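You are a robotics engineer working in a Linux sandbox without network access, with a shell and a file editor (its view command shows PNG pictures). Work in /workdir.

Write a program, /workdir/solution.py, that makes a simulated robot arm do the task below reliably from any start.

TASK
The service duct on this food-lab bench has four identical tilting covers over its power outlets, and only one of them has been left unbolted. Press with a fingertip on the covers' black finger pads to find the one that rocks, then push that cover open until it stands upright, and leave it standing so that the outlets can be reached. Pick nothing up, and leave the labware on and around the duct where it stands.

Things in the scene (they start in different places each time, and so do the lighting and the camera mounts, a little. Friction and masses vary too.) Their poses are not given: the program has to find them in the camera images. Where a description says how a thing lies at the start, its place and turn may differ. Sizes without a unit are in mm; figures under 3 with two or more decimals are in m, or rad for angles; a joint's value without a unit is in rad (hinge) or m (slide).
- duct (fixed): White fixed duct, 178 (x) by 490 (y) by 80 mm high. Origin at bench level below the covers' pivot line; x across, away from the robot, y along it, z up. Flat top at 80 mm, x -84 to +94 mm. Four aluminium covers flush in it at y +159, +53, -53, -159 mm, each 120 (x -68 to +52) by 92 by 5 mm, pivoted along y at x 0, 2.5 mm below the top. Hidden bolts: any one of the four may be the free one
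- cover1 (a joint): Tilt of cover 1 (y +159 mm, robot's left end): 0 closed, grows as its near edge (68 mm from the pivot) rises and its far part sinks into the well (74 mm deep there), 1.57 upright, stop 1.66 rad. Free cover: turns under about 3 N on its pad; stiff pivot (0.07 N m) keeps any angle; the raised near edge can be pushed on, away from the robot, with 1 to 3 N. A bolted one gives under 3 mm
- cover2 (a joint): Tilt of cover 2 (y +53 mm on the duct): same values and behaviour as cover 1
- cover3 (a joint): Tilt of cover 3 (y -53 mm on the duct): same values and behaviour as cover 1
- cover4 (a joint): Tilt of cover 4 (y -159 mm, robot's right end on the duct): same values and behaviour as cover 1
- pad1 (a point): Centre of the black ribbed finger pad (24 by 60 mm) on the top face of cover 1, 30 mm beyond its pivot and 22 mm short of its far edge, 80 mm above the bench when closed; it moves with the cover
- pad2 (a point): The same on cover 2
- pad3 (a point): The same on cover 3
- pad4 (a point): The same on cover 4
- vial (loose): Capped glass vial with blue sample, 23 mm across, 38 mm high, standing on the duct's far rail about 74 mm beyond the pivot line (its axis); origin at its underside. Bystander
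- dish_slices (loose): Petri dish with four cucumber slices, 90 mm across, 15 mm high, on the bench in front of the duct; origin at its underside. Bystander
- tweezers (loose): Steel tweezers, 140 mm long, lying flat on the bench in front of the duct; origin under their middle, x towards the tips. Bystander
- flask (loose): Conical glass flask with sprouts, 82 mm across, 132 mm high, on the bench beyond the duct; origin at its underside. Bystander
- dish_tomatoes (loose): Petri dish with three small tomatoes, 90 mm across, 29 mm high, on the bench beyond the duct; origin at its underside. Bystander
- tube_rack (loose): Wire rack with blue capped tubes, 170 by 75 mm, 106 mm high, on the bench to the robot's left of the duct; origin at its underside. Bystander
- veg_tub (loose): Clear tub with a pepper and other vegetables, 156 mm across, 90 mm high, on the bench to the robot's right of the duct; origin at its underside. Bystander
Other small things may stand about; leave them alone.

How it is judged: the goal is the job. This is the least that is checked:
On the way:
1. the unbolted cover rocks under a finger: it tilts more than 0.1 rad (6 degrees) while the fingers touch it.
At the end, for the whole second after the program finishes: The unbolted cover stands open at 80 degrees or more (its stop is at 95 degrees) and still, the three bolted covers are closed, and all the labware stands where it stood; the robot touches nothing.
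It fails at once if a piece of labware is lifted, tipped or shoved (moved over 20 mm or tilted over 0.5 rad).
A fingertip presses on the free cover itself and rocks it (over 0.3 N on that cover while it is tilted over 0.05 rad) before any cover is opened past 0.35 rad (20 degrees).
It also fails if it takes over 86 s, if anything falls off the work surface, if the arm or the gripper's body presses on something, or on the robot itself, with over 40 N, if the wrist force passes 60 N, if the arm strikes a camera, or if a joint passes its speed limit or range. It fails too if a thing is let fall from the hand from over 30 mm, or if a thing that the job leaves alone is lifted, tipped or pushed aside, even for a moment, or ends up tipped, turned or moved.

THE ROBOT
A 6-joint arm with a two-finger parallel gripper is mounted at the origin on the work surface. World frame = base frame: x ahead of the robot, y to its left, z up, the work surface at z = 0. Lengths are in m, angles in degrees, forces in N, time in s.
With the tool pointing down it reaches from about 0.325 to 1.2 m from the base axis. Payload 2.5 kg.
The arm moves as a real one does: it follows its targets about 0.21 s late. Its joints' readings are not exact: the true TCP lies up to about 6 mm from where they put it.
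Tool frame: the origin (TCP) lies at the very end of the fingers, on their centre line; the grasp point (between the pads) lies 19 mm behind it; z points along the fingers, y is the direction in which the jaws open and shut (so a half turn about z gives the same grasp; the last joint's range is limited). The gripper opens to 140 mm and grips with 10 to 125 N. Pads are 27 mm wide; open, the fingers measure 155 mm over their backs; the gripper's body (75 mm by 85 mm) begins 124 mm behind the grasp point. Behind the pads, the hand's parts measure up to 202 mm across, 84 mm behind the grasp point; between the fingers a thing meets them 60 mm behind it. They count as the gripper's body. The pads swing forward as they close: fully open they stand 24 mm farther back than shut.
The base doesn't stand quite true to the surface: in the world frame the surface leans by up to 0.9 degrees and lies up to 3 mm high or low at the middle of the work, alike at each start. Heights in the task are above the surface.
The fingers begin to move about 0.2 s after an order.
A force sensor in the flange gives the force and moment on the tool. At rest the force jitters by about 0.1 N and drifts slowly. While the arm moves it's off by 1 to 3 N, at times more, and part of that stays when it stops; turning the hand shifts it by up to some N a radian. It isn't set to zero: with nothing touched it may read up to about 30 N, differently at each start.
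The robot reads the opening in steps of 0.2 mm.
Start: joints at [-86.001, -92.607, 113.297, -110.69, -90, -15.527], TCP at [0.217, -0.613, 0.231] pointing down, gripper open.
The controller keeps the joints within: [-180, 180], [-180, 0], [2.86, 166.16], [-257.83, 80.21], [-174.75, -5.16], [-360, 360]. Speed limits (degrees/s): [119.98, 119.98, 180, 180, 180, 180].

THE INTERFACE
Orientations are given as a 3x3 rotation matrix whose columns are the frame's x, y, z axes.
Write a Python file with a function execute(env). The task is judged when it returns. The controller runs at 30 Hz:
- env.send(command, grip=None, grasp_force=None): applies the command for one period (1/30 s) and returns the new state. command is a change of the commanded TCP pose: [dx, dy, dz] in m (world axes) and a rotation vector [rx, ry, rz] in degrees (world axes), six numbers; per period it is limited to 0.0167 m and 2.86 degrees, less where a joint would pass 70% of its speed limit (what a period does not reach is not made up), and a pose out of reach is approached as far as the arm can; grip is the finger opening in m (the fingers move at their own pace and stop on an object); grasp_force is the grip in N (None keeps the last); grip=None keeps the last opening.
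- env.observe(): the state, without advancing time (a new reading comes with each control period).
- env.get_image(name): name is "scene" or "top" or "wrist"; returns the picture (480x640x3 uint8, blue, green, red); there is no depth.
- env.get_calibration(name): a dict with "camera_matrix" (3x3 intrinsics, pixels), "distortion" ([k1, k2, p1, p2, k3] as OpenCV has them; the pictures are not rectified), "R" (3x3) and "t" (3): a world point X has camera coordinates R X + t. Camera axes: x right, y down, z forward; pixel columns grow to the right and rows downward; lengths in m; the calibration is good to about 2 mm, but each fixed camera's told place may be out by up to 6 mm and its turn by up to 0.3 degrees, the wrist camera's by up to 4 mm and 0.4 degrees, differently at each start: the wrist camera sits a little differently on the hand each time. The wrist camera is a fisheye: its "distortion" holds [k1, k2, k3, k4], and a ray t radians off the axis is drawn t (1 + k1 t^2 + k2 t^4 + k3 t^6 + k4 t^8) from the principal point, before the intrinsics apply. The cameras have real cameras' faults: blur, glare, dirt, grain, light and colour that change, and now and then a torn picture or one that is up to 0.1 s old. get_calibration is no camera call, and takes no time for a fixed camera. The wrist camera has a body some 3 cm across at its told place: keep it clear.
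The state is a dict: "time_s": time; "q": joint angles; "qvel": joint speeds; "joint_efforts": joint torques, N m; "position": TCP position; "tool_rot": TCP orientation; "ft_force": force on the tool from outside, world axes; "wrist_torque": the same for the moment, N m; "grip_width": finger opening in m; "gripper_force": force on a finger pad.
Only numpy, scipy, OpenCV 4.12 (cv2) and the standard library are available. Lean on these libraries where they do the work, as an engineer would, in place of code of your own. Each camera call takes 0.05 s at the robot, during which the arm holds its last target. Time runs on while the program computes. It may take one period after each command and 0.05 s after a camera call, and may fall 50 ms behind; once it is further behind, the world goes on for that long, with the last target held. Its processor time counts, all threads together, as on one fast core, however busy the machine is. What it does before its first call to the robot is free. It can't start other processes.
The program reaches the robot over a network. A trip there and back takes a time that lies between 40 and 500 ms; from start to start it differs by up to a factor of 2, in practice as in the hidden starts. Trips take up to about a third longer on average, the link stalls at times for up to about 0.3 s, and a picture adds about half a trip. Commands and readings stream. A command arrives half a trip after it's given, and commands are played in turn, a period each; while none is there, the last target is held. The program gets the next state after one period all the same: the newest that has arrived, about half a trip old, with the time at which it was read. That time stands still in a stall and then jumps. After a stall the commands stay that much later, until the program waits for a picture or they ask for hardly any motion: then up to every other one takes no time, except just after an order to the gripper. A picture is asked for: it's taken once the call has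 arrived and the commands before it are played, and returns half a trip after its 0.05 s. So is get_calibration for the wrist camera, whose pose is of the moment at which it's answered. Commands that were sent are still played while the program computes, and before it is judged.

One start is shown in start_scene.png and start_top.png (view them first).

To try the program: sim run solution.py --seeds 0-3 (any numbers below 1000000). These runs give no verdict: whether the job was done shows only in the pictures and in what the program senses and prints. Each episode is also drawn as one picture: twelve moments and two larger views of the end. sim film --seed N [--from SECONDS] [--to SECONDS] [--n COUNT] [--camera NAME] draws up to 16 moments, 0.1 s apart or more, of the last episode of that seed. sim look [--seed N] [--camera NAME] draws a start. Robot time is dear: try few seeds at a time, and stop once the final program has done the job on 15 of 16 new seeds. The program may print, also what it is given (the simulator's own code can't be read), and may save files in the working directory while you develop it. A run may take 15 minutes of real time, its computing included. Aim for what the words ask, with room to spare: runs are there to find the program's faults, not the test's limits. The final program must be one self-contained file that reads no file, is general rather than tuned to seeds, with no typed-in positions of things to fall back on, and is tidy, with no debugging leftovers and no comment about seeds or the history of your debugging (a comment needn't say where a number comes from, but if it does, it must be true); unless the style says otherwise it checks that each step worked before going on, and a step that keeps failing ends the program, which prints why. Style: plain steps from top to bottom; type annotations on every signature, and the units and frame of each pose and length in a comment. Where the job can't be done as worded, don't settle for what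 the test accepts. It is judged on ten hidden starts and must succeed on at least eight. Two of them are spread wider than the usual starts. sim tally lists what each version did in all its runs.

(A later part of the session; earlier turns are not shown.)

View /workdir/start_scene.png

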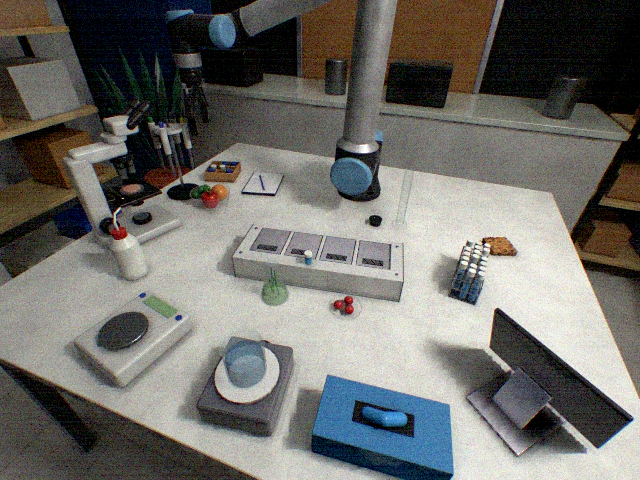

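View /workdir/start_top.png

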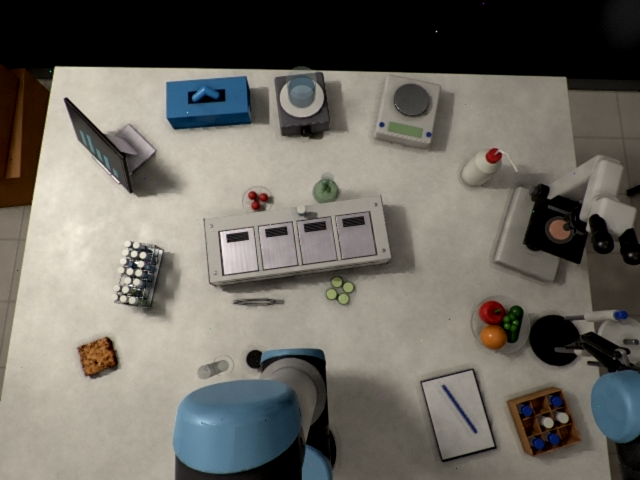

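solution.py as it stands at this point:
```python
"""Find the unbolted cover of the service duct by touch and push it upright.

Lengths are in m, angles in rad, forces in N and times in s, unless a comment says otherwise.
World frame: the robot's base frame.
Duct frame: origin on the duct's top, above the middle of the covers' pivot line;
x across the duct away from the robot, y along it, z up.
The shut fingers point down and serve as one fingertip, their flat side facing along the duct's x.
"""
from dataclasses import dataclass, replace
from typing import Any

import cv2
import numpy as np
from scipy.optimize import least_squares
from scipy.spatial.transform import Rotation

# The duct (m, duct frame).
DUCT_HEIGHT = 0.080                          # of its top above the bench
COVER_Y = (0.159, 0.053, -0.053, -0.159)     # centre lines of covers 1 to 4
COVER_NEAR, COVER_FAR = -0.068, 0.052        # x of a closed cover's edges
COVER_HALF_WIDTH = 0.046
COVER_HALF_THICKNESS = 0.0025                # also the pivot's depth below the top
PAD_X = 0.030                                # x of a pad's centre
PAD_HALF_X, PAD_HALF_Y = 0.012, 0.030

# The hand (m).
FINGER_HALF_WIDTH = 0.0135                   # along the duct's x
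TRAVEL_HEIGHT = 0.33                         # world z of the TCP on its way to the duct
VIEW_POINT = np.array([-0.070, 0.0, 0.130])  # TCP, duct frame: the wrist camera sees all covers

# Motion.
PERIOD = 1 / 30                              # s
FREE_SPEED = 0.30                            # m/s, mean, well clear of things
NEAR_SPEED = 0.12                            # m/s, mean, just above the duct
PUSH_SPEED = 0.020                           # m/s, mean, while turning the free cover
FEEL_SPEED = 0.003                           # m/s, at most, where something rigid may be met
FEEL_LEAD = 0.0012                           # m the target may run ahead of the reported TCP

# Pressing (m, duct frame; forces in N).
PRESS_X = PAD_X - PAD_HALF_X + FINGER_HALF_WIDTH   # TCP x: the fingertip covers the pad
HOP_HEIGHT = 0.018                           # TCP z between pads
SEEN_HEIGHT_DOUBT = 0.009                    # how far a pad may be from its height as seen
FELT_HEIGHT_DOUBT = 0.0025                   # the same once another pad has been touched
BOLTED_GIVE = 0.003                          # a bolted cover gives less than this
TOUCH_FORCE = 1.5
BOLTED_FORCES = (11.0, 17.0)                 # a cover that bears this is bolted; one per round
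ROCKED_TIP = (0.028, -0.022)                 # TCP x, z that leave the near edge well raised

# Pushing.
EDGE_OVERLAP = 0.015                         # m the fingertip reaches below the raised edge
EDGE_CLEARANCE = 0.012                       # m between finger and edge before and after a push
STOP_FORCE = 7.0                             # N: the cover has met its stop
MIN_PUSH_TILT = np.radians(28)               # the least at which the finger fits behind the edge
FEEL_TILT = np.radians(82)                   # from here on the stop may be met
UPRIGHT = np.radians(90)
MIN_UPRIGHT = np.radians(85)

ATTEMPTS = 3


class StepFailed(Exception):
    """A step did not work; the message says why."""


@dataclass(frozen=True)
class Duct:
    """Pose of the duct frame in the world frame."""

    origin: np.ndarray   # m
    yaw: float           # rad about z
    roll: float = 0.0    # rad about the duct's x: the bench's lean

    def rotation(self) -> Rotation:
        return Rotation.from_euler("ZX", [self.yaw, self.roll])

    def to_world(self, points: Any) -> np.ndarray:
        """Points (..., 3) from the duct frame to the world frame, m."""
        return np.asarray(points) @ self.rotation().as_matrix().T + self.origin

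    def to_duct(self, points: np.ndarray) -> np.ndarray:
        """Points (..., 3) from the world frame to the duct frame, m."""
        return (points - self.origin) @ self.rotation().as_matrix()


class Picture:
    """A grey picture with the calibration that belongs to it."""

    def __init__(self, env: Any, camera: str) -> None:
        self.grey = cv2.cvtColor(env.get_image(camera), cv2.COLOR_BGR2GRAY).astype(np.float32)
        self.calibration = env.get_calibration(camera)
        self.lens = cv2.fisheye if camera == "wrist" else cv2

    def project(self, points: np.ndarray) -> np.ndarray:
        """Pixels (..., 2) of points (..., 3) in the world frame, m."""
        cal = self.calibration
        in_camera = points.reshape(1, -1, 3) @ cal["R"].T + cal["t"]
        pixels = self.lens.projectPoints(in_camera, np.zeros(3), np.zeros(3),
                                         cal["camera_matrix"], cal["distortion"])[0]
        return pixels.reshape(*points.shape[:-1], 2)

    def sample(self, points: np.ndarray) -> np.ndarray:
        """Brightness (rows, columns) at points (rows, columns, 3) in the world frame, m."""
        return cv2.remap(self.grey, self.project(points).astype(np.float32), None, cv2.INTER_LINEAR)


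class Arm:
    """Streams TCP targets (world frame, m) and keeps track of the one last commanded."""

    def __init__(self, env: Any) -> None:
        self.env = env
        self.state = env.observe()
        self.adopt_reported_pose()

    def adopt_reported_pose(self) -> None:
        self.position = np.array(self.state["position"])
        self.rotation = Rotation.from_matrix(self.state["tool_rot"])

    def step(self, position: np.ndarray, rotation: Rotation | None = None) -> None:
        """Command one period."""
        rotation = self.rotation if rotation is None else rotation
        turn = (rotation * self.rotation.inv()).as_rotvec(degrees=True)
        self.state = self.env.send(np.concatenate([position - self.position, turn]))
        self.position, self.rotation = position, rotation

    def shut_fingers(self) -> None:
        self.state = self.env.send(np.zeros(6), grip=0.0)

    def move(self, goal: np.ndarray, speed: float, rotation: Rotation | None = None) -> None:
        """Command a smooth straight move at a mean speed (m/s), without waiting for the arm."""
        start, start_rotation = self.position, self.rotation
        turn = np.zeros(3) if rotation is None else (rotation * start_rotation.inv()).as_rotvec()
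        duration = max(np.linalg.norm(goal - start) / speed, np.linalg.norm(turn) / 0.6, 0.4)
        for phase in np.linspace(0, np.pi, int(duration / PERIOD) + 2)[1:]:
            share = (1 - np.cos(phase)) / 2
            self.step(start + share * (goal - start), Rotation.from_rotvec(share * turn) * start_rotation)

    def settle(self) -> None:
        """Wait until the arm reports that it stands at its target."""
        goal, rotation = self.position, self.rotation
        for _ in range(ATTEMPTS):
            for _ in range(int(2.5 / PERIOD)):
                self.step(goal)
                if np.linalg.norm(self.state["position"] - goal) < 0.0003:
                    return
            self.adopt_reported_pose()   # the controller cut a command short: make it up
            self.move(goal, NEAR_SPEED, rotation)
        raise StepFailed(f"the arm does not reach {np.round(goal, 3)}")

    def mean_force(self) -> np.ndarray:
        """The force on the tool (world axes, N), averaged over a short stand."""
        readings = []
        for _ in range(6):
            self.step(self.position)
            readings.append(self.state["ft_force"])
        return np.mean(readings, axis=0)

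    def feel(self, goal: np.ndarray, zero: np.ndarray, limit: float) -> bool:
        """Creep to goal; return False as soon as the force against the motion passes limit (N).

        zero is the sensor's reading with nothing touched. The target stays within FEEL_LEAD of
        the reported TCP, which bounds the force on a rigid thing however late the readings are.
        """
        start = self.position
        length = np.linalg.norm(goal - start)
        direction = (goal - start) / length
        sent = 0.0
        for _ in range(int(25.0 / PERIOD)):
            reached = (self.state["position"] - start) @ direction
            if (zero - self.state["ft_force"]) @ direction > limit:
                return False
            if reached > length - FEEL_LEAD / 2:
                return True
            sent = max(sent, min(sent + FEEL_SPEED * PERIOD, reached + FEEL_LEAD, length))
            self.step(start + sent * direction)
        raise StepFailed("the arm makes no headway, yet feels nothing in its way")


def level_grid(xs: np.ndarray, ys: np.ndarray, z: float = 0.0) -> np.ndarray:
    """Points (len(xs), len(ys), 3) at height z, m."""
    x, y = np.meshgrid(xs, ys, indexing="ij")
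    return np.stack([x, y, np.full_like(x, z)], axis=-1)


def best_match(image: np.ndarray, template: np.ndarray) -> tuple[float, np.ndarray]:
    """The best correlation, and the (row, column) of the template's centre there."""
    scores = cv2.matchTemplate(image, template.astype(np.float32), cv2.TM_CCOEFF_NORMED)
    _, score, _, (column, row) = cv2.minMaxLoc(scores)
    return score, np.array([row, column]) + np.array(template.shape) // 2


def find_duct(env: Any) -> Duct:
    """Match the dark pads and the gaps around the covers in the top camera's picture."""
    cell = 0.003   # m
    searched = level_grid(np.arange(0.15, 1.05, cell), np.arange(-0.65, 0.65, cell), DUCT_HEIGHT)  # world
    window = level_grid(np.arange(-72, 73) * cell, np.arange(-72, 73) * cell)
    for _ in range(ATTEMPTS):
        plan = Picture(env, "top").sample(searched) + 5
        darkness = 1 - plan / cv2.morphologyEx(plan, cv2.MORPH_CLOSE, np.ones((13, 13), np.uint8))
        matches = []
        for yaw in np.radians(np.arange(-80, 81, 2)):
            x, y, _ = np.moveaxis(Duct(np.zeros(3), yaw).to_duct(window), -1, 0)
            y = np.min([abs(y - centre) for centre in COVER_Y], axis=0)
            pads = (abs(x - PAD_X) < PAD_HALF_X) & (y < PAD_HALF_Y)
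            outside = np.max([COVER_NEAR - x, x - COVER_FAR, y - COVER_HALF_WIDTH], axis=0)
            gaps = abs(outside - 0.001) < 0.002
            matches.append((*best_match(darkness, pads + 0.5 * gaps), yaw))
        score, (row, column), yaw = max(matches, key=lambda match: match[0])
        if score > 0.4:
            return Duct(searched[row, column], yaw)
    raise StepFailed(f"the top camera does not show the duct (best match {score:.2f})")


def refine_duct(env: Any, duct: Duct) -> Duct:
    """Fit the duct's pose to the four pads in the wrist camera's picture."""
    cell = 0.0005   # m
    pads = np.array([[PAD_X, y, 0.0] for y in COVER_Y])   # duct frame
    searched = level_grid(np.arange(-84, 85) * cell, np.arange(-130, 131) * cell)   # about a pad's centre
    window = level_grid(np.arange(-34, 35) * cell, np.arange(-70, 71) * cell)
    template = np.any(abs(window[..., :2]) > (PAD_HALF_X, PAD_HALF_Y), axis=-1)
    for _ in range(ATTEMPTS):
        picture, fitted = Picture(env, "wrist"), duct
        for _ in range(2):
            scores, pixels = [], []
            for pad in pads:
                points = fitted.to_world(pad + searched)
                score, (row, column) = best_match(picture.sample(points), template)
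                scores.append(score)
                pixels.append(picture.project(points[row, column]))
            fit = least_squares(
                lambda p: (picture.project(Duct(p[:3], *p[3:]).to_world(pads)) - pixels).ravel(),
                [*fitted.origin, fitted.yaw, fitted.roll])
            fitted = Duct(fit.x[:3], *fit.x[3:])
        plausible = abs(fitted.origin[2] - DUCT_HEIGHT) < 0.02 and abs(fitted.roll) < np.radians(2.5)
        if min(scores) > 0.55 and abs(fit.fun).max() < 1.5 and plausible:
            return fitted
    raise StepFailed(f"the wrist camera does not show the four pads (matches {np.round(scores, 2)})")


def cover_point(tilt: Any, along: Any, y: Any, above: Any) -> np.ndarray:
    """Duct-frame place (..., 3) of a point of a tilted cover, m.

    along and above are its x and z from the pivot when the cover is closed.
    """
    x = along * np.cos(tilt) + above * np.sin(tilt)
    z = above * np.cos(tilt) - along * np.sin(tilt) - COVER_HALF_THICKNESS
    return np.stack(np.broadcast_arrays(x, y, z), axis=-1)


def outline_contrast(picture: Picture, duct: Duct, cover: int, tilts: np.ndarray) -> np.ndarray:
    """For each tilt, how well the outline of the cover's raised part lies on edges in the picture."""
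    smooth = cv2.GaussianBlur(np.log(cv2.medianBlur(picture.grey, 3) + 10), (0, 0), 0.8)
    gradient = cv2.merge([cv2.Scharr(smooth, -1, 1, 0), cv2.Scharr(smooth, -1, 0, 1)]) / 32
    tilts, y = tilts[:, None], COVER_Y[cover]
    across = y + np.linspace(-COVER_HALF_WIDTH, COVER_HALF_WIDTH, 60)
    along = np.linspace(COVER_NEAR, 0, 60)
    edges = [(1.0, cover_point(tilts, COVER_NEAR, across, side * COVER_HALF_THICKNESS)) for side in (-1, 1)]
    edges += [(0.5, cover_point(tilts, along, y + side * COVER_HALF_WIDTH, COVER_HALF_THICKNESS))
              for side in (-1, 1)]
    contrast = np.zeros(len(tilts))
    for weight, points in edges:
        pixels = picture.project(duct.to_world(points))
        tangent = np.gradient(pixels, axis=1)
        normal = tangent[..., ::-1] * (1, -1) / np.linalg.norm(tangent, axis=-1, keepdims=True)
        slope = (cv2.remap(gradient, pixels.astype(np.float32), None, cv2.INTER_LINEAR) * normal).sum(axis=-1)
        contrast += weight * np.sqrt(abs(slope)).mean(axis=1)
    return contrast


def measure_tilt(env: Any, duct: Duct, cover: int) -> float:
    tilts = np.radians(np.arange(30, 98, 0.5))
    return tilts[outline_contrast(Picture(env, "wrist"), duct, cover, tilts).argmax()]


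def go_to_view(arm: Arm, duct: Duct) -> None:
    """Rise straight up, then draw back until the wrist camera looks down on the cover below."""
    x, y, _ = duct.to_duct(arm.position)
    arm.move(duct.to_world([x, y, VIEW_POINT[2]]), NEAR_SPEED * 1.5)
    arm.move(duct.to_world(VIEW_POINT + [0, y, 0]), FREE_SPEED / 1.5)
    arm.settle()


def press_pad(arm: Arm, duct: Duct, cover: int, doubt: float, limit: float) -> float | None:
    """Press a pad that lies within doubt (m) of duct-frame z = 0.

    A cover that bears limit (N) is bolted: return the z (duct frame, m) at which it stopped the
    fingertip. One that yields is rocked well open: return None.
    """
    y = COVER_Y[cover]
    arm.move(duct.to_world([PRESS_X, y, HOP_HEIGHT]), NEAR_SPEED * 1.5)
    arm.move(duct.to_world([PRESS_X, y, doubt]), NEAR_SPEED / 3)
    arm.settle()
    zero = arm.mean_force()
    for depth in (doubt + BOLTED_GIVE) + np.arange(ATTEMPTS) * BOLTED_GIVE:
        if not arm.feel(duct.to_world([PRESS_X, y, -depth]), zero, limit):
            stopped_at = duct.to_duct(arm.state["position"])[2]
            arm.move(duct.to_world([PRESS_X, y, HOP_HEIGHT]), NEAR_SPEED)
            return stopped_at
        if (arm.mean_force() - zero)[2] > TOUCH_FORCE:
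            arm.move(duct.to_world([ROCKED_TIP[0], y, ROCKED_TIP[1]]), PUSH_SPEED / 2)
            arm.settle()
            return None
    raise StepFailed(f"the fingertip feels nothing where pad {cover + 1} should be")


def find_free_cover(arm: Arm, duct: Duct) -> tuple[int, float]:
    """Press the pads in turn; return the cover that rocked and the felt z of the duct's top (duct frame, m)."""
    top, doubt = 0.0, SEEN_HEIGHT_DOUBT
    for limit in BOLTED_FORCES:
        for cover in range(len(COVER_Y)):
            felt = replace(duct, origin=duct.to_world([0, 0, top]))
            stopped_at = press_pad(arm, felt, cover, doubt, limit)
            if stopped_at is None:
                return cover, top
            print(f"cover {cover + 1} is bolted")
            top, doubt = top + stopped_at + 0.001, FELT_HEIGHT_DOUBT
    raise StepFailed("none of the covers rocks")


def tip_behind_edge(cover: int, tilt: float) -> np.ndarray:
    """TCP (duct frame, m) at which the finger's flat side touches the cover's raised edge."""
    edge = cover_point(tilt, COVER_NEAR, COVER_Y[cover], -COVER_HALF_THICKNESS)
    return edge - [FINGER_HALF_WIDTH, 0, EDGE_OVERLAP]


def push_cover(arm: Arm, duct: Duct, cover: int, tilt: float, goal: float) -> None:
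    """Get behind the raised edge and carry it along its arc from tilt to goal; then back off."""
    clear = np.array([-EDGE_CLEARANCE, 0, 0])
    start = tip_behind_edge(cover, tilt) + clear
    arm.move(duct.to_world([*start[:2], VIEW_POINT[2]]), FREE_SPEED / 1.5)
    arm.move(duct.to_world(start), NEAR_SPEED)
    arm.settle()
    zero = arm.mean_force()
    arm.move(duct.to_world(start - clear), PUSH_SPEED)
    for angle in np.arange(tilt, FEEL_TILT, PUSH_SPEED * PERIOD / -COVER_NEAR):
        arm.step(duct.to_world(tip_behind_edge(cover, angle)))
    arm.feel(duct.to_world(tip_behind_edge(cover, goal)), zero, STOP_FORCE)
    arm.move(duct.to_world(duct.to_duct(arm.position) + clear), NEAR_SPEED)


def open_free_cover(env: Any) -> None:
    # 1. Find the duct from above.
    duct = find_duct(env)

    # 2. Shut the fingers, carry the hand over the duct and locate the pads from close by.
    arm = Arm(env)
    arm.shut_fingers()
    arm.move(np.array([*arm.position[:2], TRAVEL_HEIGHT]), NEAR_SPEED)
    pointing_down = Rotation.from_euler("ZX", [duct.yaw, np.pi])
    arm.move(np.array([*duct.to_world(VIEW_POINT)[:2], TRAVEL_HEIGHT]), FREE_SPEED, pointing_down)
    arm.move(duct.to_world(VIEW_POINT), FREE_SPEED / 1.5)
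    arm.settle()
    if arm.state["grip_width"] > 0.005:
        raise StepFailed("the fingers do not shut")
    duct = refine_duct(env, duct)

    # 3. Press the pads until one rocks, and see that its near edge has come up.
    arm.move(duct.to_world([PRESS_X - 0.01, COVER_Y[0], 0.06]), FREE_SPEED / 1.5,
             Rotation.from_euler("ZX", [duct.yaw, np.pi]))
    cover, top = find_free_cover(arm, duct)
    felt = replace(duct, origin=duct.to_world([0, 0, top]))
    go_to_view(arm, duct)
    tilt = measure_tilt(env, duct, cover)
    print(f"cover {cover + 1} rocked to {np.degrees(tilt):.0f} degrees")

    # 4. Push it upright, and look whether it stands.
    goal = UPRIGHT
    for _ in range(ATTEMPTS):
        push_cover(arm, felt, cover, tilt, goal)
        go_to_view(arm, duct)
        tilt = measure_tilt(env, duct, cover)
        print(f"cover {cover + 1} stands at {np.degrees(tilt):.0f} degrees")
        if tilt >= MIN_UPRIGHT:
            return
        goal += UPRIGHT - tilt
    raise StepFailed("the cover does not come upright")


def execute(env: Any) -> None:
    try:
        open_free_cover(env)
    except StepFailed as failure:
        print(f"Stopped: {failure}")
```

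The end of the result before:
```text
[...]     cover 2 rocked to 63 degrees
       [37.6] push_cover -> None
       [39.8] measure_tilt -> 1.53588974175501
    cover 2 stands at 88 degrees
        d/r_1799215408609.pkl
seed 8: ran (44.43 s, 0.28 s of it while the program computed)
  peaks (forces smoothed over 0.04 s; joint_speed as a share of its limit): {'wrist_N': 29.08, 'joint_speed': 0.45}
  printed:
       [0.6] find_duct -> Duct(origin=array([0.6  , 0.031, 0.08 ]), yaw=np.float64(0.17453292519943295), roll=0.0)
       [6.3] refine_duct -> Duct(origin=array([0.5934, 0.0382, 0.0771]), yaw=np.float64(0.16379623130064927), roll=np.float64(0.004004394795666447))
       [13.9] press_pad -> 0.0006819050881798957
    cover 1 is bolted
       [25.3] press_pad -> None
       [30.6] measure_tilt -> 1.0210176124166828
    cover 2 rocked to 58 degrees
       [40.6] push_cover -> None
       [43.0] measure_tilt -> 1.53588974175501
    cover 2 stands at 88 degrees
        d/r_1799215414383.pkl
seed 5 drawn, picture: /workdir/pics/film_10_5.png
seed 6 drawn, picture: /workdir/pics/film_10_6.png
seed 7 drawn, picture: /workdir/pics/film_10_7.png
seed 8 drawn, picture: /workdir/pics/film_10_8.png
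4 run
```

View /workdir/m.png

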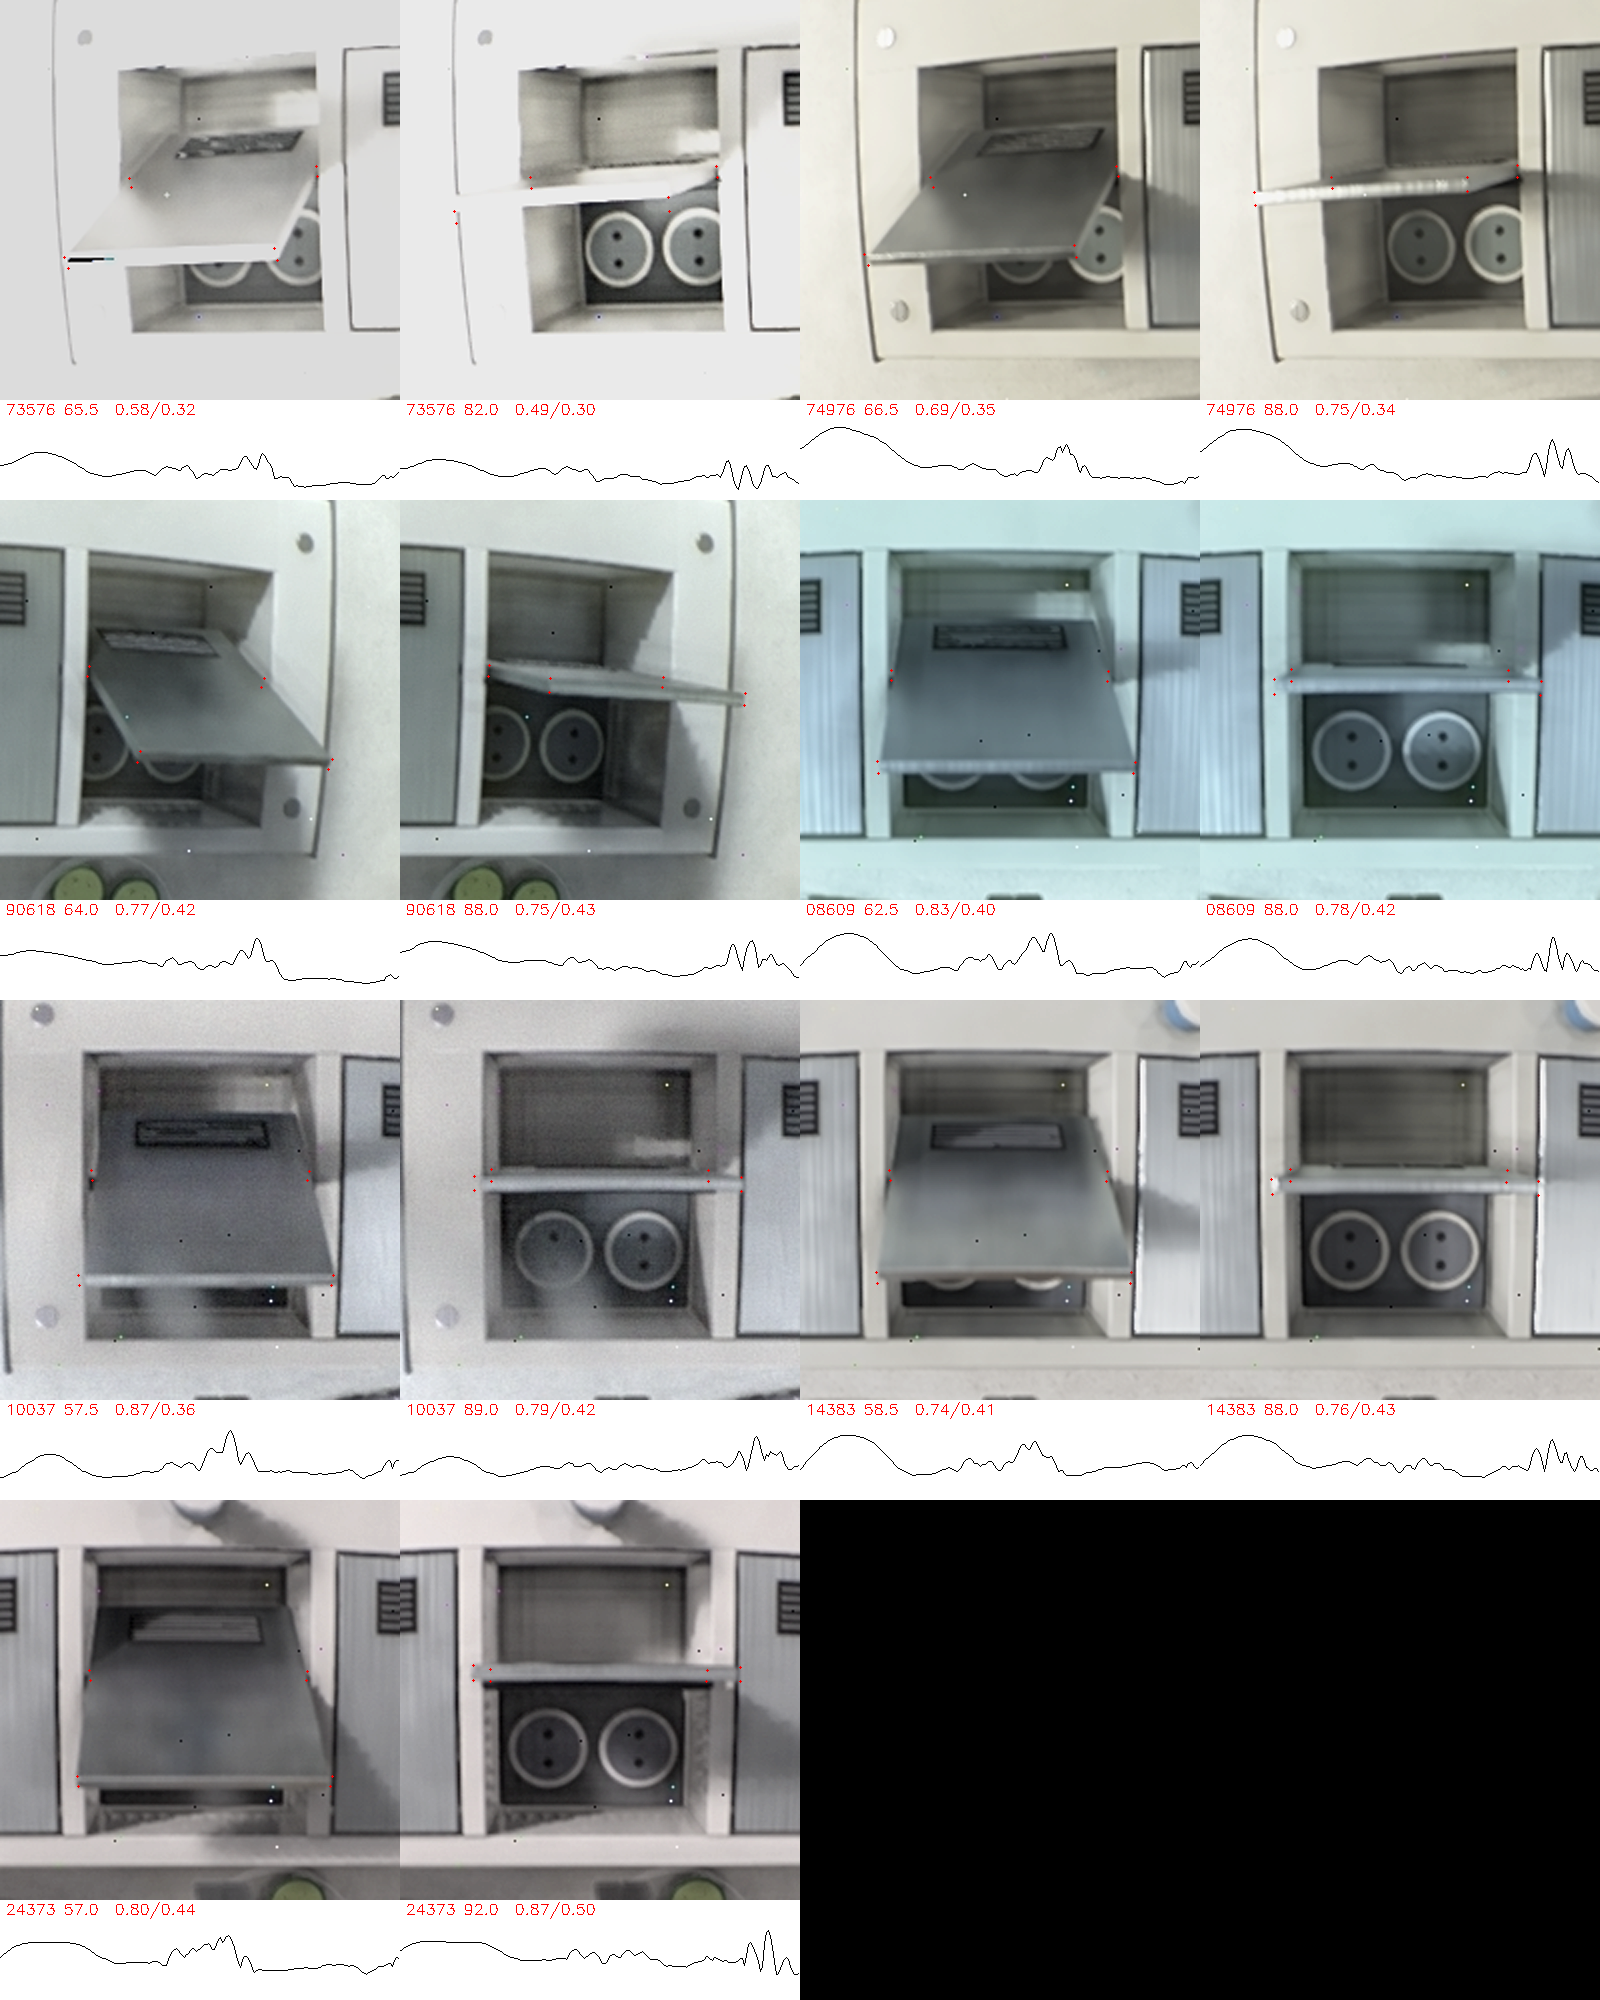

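```bash
cd /workdir; python3 - <<'E'
s=open('solution.py').read()
def rep(a,b):
    global s
    assert s.count(a)==1,(s.count(a),a); s=s.replace(a,b)
rep('''FREE_SPEED = 0.30                            # m/s, mean, well clear of things
NEAR_SPEED = 0.12                            # m/s, mean, just above the duct
PUSH_SPEED = 0.020                           # m/s, mean, while turning the free cover
''','''FREE_SPEED = 0.25                            # m/s, mean, well clear of things
NEAR_SPEED = 0.14                            # m/s, mean, just above the duct
TURN_SPEED = 0.6                             # rad/s, mean, at most
PUSH_SPEED = 0.020                           # m/s, mean, on the free cover's raised edge
ROCK_SPEED = 0.010                           # m/s, mean, on the free cover's pad
''')
rep("np.linalg.norm(turn) / 0.6","np.linalg.norm(turn) / TURN_SPEED")
rep('''TOUCH_FORCE = 1.5
''','''BOLT_SLACK = 0.001                           # about what it has given when it stops the finger
TOUCH_FORCE = 2.0                            # more than this: the fingertip bears on a cover
''')
rep('''HOP_HEIGHT = 0.018 ''','''ENTRY_HEIGHT = 0.060                         # TCP z on the way to the first pad: above the vial
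HOP_HEIGHT = 0.018 ''')
rep('''MIN_PUSH_TILT = np.radians(28)               # the least at which the finger fits behind the edge
''','''MIN_PUSH_TILT = np.radians(30)               # from here on the finger fits behind the edge
''')
rep('''MIN_UPRIGHT = np.radians(85)
''','''MIN_UPRIGHT = np.radians(85)                 # a cover seen lower than this is pushed again
MAX_AIM = np.radians(100)                    # a push is never aimed farther than this
''')
rep("for _ in range(int(25.0 / PERIOD)):","for _ in range(int((4.0 + 5 * length / FEEL_SPEED) / PERIOD)):")
a=s.index('def refine_duct'); b=s.index('def cover_point')
s=s[:a]+'''def match_pads(picture: Picture, duct: Duct) -> tuple[np.ndarray, np.ndarray]:
    """Look for each pad near its expected place; return the correlations and the centres' pixels."""
    cell = 0.0005   # m
    searched = level_grid(np.arange(-84, 85) * cell, np.arange(-130, 131) * cell)   # from a pad's centre
    window = level_grid(np.arange(-34, 35) * cell, np.arange(-70, 71) * cell)
    template = np.any(abs(window[..., :2]) > (PAD_HALF_X, PAD_HALF_Y), axis=-1)
    scores, pixels = [], []
    for pad in PADS:
        points = duct.to_world(pad + searched)
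        score, (row, column) = best_match(picture.sample(points), template)
        scores.append(score)
        pixels.append(picture.project(points[row, column]))
    return np.array(scores), np.array(pixels)


def pad_errors(pose: np.ndarray, picture: Picture, pixels: np.ndarray) -> np.ndarray:
    """Pixel errors of the pads for a duct pose: x, y, z (world frame, m), yaw, roll (rad)."""
    return (picture.project(Duct(pose[:3], *pose[3:]).to_world(PADS)) - pixels).ravel()


def refine_duct(env: Any, duct: Duct) -> Duct:
    """Fit the duct's pose to the four pads in the wrist camera's picture."""
    for _ in range(ATTEMPTS):
        picture, fitted = Picture(env, "wrist"), duct
        for _ in range(2):
            scores, pixels = match_pads(picture, fitted)
            fit = least_squares(pad_errors, [*fitted.origin, fitted.yaw, fitted.roll], args=(picture, pixels))
            fitted = Duct(fit.x[:3], *fit.x[3:])
        plausible = abs(fitted.origin[2] - DUCT_HEIGHT) < 0.02 and abs(fitted.roll) < np.radians(2.5)
        if scores.min() > 0.55 and abs(fit.fun).max() < 1.5 and plausible:
            return fitted
    raise StepFailed(f"the wrist camera does not show the four pads (matches {np.round(scores, 2)})")


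'''+s[b:]
rep('''PAD_HALF_X, PAD_HALF_Y = 0.012, 0.030
''','''PAD_HALF_X, PAD_HALF_Y = 0.012, 0.030
PADS = np.array([[PAD_X, y, 0.0] for y in COVER_Y])
''')
a=s.index('def outline_contrast'); b=s.index('def tip_behind_edge')
s=s[:a]+'''def edge_slope(gradient: np.ndarray, pixels: np.ndarray) -> np.ndarray:
    """Brightness slope across curves of pixels (curves, points, 2); positive if darker on their left."""
    tangent = np.gradient(pixels, axis=1)
    rightward = tangent[..., ::-1] * (-1, 1) / np.linalg.norm(tangent, axis=-1, keepdims=True)
    return (cv2.remap(gradient, pixels.astype(np.float32), None, cv2.INTER_LINEAR) * rightward).sum(axis=-1)


def outline_contrast(picture: Picture, duct: Duct, cover: int, tilts: np.ndarray) -> np.ndarray:
    """For each tilt (rad), how well the outline of the cover's raised part lies on edges in the picture."""
    smooth = cv2.GaussianBlur(np.log(cv2.medianBlur(picture.grey, 3) + 10), (0, 0), 0.8)
    gradient = cv2.merge([cv2.Scharr(smooth, -1, 1, 0), cv2.Scharr(smooth, -1, 0, 1)]) / 32
    tilts, y = tilts[:, None], COVER_Y[cover]
    across = y + np.linspace(-COVER_HALF_WIDTH, COVER_HALF_WIDTH, 60)
    along = np.linspace(COVER_NEAR, 0, 60)
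    outline = [cover_point(tilts, COVER_NEAR, across, -COVER_HALF_THICKNESS),
               cover_point(tilts, COVER_NEAR, across, COVER_HALF_THICKNESS),
               cover_point(tilts, along, y - COVER_HALF_WIDTH, COVER_HALF_THICKNESS),
               cover_point(tilts, along, y + COVER_HALF_WIDTH, COVER_HALF_THICKNESS)]
    lower, *others = [edge_slope(gradient, picture.project(duct.to_world(edge))) for edge in outline]
    # The near edge's lower corner stands against the dark well; the others may show either way.
    return np.sqrt(lower.clip(0)).mean(axis=1) + 0.5 * np.sqrt(np.abs(others)).mean(axis=2).sum(axis=0)


def measure_tilt(env: Any, duct: Duct, cover: int) -> float:
    """Tilt (rad) of a raised cover, seen by the wrist camera from above."""
    tilts = np.arange(MIN_PUSH_TILT, MAX_AIM, np.radians(0.5))
    for _ in range(ATTEMPTS):
        picture = Picture(env, "wrist")
        contrast = outline_contrast(picture, duct, cover, tilts)
        pad_lies_flat = match_pads(picture, duct)[0][cover] > 0.8
        if contrast.max() > 1.4 * np.median(contrast) and not pad_lies_flat:
            return float(tilts[contrast.argmax()])
    raise StepFailed(f"the wrist camera does not show cover {cover + 1} raised")


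def look_down_on_cover(arm: Arm, duct: Duct) -> None:
    """Rise straight up, then draw back until the wrist camera is above the cover just touched."""
    x, y, _ = duct.to_duct(arm.position)
    arm.move(duct.to_world([x, y, VIEW_POINT[2]]), NEAR_SPEED)
    arm.move(duct.to_world(VIEW_POINT + [0, y, 0]), FREE_SPEED)
    arm.settle()


def press_pad(arm: Arm, duct: Duct, cover: int, doubt: float, limit: float) -> float | None:
    """Press a pad that lies within doubt (m) of duct-frame z = 0.

    A cover that bears limit (N) is bolted: return the z (duct frame, m) at which it stopped the
    fingertip. One that yields is rocked well open: return None.
    """
    y = COVER_Y[cover]
    above = duct.to_world([PRESS_X, y, HOP_HEIGHT])
    rocked = duct.to_world([ROCKED_TIP[0], y, ROCKED_TIP[1]])
    arm.move(above, NEAR_SPEED)
    arm.move(duct.to_world([PRESS_X, y, doubt]), NEAR_SPEED)
    arm.settle()
    zero = arm.mean_force()
    if arm.feel(duct.to_world([PRESS_X, y, -doubt - BOLTED_GIVE]), zero, limit):
        if (arm.mean_force() - zero)[2] > TOUCH_FORCE:   # it is turning under the fingertip
            arm.move(rocked, ROCK_SPEED)
            return None
        if arm.feel(rocked, zero, limit):
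            return None
    stopped_at = duct.to_duct(arm.state["position"])[2]
    arm.move(above, NEAR_SPEED)
    return stopped_at


def find_free_cover(arm: Arm, duct: Duct) -> tuple[int, Duct]:
    """Press the pads in turn; return the cover that rocked, and the duct at its height as felt."""
    for limit in BOLTED_FORCES:
        doubt = SEEN_HEIGHT_DOUBT
        for cover in range(len(COVER_Y)):
            stopped_at = press_pad(arm, duct, cover, doubt, limit)
            if stopped_at is None:
                return cover, duct
            print(f"cover {cover + 1} does not rock under {limit:.0f} N")
            duct = replace(duct, origin=duct.to_world([0, 0, stopped_at + BOLT_SLACK]))
            doubt = FELT_HEIGHT_DOUBT
    raise StepFailed("none of the covers rocks")


'''+s[b:]
a=s.index('def tip_behind_edge'); b=s.index('def execute')
s=s[:a]+'''def tip_behind_edge(cover: int, tilt: float) -> np.ndarray:
    """TCP (duct frame, m) at which the finger's flat side touches the raised edge at tilt (rad)."""
    edge = cover_point(tilt, COVER_NEAR, COVER_Y[cover], -COVER_HALF_THICKNESS)
    return edge - [FINGER_HALF_WIDTH, 0, EDGE_OVERLAP]


def push_cover(arm: Arm, duct: Duct, cover: int, tilt: float, aim: float) -> None:
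    """Get behind the raised edge, carry it along its arc from tilt to aim (rad), and back off."""
    back = np.array([-EDGE_CLEARANCE, 0, 0])   # duct frame, m
    touch = tip_behind_edge(cover, min(tilt, FEEL_TILT))
    arm.move(duct.to_world([*(touch + back)[:2], VIEW_POINT[2]]), FREE_SPEED)
    arm.move(duct.to_world(touch + back), NEAR_SPEED)
    arm.settle()
    zero = arm.mean_force()
    arm.move(duct.to_world(touch), PUSH_SPEED)
    for angle in np.arange(tilt, FEEL_TILT, PUSH_SPEED * PERIOD / abs(COVER_NEAR)):
        arm.step(duct.to_world(tip_behind_edge(cover, angle)))
    if not arm.feel(duct.to_world(tip_behind_edge(cover, aim)), zero, STOP_FORCE):
        print(f"cover {cover + 1} has met its stop")
    arm.move(duct.to_world(duct.to_duct(arm.position) + back), NEAR_SPEED)


def open_free_cover(env: Any) -> None:
    """The whole job, step by step."""
    # 1. Find the duct from above.
    duct = find_duct(env)

    # 2. Shut the fingers, carry the hand over the duct and locate the pads from close by.
    arm = Arm(env)
    arm.shut_fingers()
    arm.move(np.array([*arm.position[:2], TRAVEL_HEIGHT]), NEAR_SPEED)
    view = duct.to_world(VIEW_POINT)
    arm.move(np.array([*view[:2], TRAVEL_HEIGHT]), FREE_SPEED, duct.hand_rotation())
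    arm.move(view, FREE_SPEED)
    arm.settle()
    if arm.state["grip_width"] > 0.005:
        raise StepFailed("the fingers do not shut")
    duct = refine_duct(env, duct)

    # 3. Press the pads until one rocks, and see that its near edge has come up.
    arm.move(duct.to_world([PAD_X, COVER_Y[0], ENTRY_HEIGHT]), FREE_SPEED, duct.hand_rotation())
    cover, felt_duct = find_free_cover(arm, duct)
    arm.settle()
    look_down_on_cover(arm, duct)
    tilt = measure_tilt(env, duct, cover)
    print(f"cover {cover + 1} rocked to {np.degrees(tilt):.0f} degrees")

    # 4. Push it upright, and look whether it stands.
    aim = UPRIGHT
    for _ in range(ATTEMPTS):
        push_cover(arm, felt_duct, cover, tilt, aim)
        look_down_on_cover(arm, duct)
        tilt = measure_tilt(env, duct, cover)
        print(f"cover {cover + 1} stands at {np.degrees(tilt):.0f} degrees")
        if tilt >= MIN_UPRIGHT:
            return
        aim = min(aim + UPRIGHT - tilt, MAX_AIM)
    raise StepFailed(f"cover {cover + 1} does not come upright")


'''+s[b:]
rep('''    def to_world(self''','''    def hand_rotation(self) -> Rotation:
        """The tool pointing down, square to the duct, with its camera on the far side."""
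        return Rotation.from_euler("ZX", [self.yaw, np.pi])

    def to_world(self''')
rep('''    arm.settle()
    look_down_on_cover(arm, duct)
    tilt = measure_tilt(env, duct, cover)
    print(f"cover {cover + 1} rocked''','''    look_down_on_cover(arm, duct)
    tilt = measure_tilt(env, duct, cover)
    print(f"cover {cover + 1} rocked''')
rep('''            arm.move(rocked, ROCK_SPEED)
''','''            arm.move(rocked, ROCK_SPEED)
            arm.mean_force()
''')
rep('''            arm.mean_force()
            return None''','''            arm.settle()
            return None''')
rep("- goal) < 0.0003:","- goal) < 0.0006:")
open('solution.py','w').write(s)
E
cat > t6.py <<'E'
import pickle,cv2,numpy as np,glob,sys
import solution as S
np.set_printoptions(precision=2,suppress=True,linewidth=170)
class E:
    def __init__(s,p): s.p=p
    def get_image(s,n): return s.p[1]
    def get_calibration(s,n): return s.p[2]
t=np.arange(S.MIN_PUSH_TILT,S.MAX_AIM,np.radians(.5))
for f in sorted(glob.glob('d/r_*'))[-int(sys.argv[1]):]:
    o=pickle.load(open(f,'rb')); out=f[-9:-4]
    for e in o['ev']:
        if e[0]=='refine_duct':
            d=S.Duct(**e[5]); P=S.Picture(E(o['pics'][e[2]-1]),'wrist')
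            out+=' pads%s closed%s'%(S.match_pads(P,d)[0],np.array([(lambda c:c.max()/np.median(c))(S.outline_contrast(P,d,c,t)) for c in range(4)]))
        if e[0]=='measure_tilt':
            d=S.Duct(**e[4][0]); c=e[4][1]; P=S.Picture(E(o['pics'][e[2]-1]),'wrist'); sc=S.outline_contrast(P,d,c,t)
            out+=' | %.1f r%.2f pad%.2f'%(np.degrees(t[sc.argmax()]),sc.max()/np.median(sc),S.match_pads(P,d)[0][c])
    print(out)
E
python3 t6.py 7
for s in $(seq 100 135); do p=$(sim look --seed $s --camera top | awk '{print $2}'); cp $p d/look_$s.png; done
cat > t7.py <<'E'
import pickle,glob,cv2,numpy as np, solution as S
k=pickle.load(open(glob.glob('d/p0*')[0],'rb'))['top'][0]
sc=[];bm=S.best_match
def f(*a):
    r=bm(*a); sc.append(r[0]); return r
S.best_match=f
T=[]
for s in range(100,136):
    im=cv2.imread(f'd/look_{s}.png')
    class E:
        get_image=lambda _,n:im
        get_calibration=lambda _,n:k
    sc.clear()
    try: d=S.find_duct(E())
    except S.StepFailed as e: print(s,e); d=None
    v=im.copy()
    if d:
        print(s,np.round(d.origin[:2],2),round(np.degrees(d.yaw)),'%.2f'%max(sc))
        for q in S.Picture(E(),'top').project(d.to_world(S.PADS)): cv2.circle(v,tuple(q.astype(int).tolist()),3,(0,0,255),-1)
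    v=v[120:380,140:470].copy(); cv2.putText(v,str(s),(5,20),0,.7,(0,0,255),2); T.append(v)
cv2.imwrite('m.png',np.vstack([np.hstack(T[i:i+6]) for i in range(0,36,6)]))
E
python3 t7.py
```

View /workdir/m.png

```text
73576 pads[0.91 0.92 0.86 0.87] closed[4.   2.63 4.1  6.58] | 65.5 r2.92 pad0.53 | 86.0 r2.14 pad0.56
74976 pads[0.92 0.92 0.93 0.92] closed[2.98 1.9  3.19 3.93] | 68.0 r2.62 pad0.59 | 88.0 r2.67 pad0.56
90618 pads[0.84 0.88 0.89 0.89] closed[3.13 2.27 2.81 3.49] | 64.0 r2.23 pad0.50 | 88.0 r2.15 pad0.57
08609 pads[0.94 0.94 0.94 0.93] closed[2.97 2.3  2.74 3.76] | 62.5 r2.54 pad0.62 | 88.5 r2.41 pad0.56
10037 pads[0.93 0.93 0.94 0.92] closed[3.37 2.69 2.98 3.79] | 57.5 r2.51 pad0.58 | 89.0 r2.63 pad0.64
14383 pads[0.93 0.91 0.93 0.92] closed[3.76 2.85 2.43 3.65] | 56.0 r2.05 pad0.48 | 88.0 r2.43 pad0.58
24373 pads[0.92 0.9  0.91 0.93] closed[2.56 1.83 2.53 2.41] | 56.5 r2.08 pad0.61 | 92.0 r2.34 pad0.59
100 [0.48 0.1 ] -2 0.64
101 [0.53 0.01] -10 0.54
102 [0.62 0.01] 10 0.63
103 [0.45 0.04] 12 0.49
104 [ 0.64 -0.04] -10 0.58
105 [0.64 0.04] 16 0.56
106 [ 0.58 -0.05] -8 0.61
107 [0.58 0.03] 38 0.63
108 [ 0.47 -0.01] -24 0.64
109 [0.48 0.02] 26 0.55
110 [0.5 0.1] 20 0.53
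111 [ 0.54 -0.15] -12 0.67
112 [0.53 0.13] -16 0.63
113 [ 0.5  -0.01] 8 0.53
114 [ 0.54 -0.18] -2 0.61
115 [ 0.5  -0.07] 4 0.59
116 [ 0.5  -0.03] 8 0.62
117 [0.48 0.03] -4 0.57
118 [0.56 0.18] -14 0.59
119 [ 0.51 -0.06] -4 0.59
120 [ 0.57 -0.11] 0 0.67
121 [ 0.52 -0.04] 22 0.69
122 [ 0.53 -0.04] 16 0.63
123 [ 0.56 -0.06] -8 0.53
124 [0.63 0.09] 20 0.54
125 [0.51 0.11] -14 0.62
126 [0.61 0.09] 16 0.63
127 [ 0.52 -0.1 ] 12 0.60
128 [0.65 0.06] -6 0.59
129 [ 0.47 -0.01] 30 0.51
130 [ 0.58 -0.15] 4 0.60
131 [0.61 0.03] -8 0.53
132 [0.56 0.11] 16 0.56
133 [0.53 0.03] 20 0.56
134 [0.53 0.12] 48 0.63
135 [ 0.54 -0.04] 30 0.64
```

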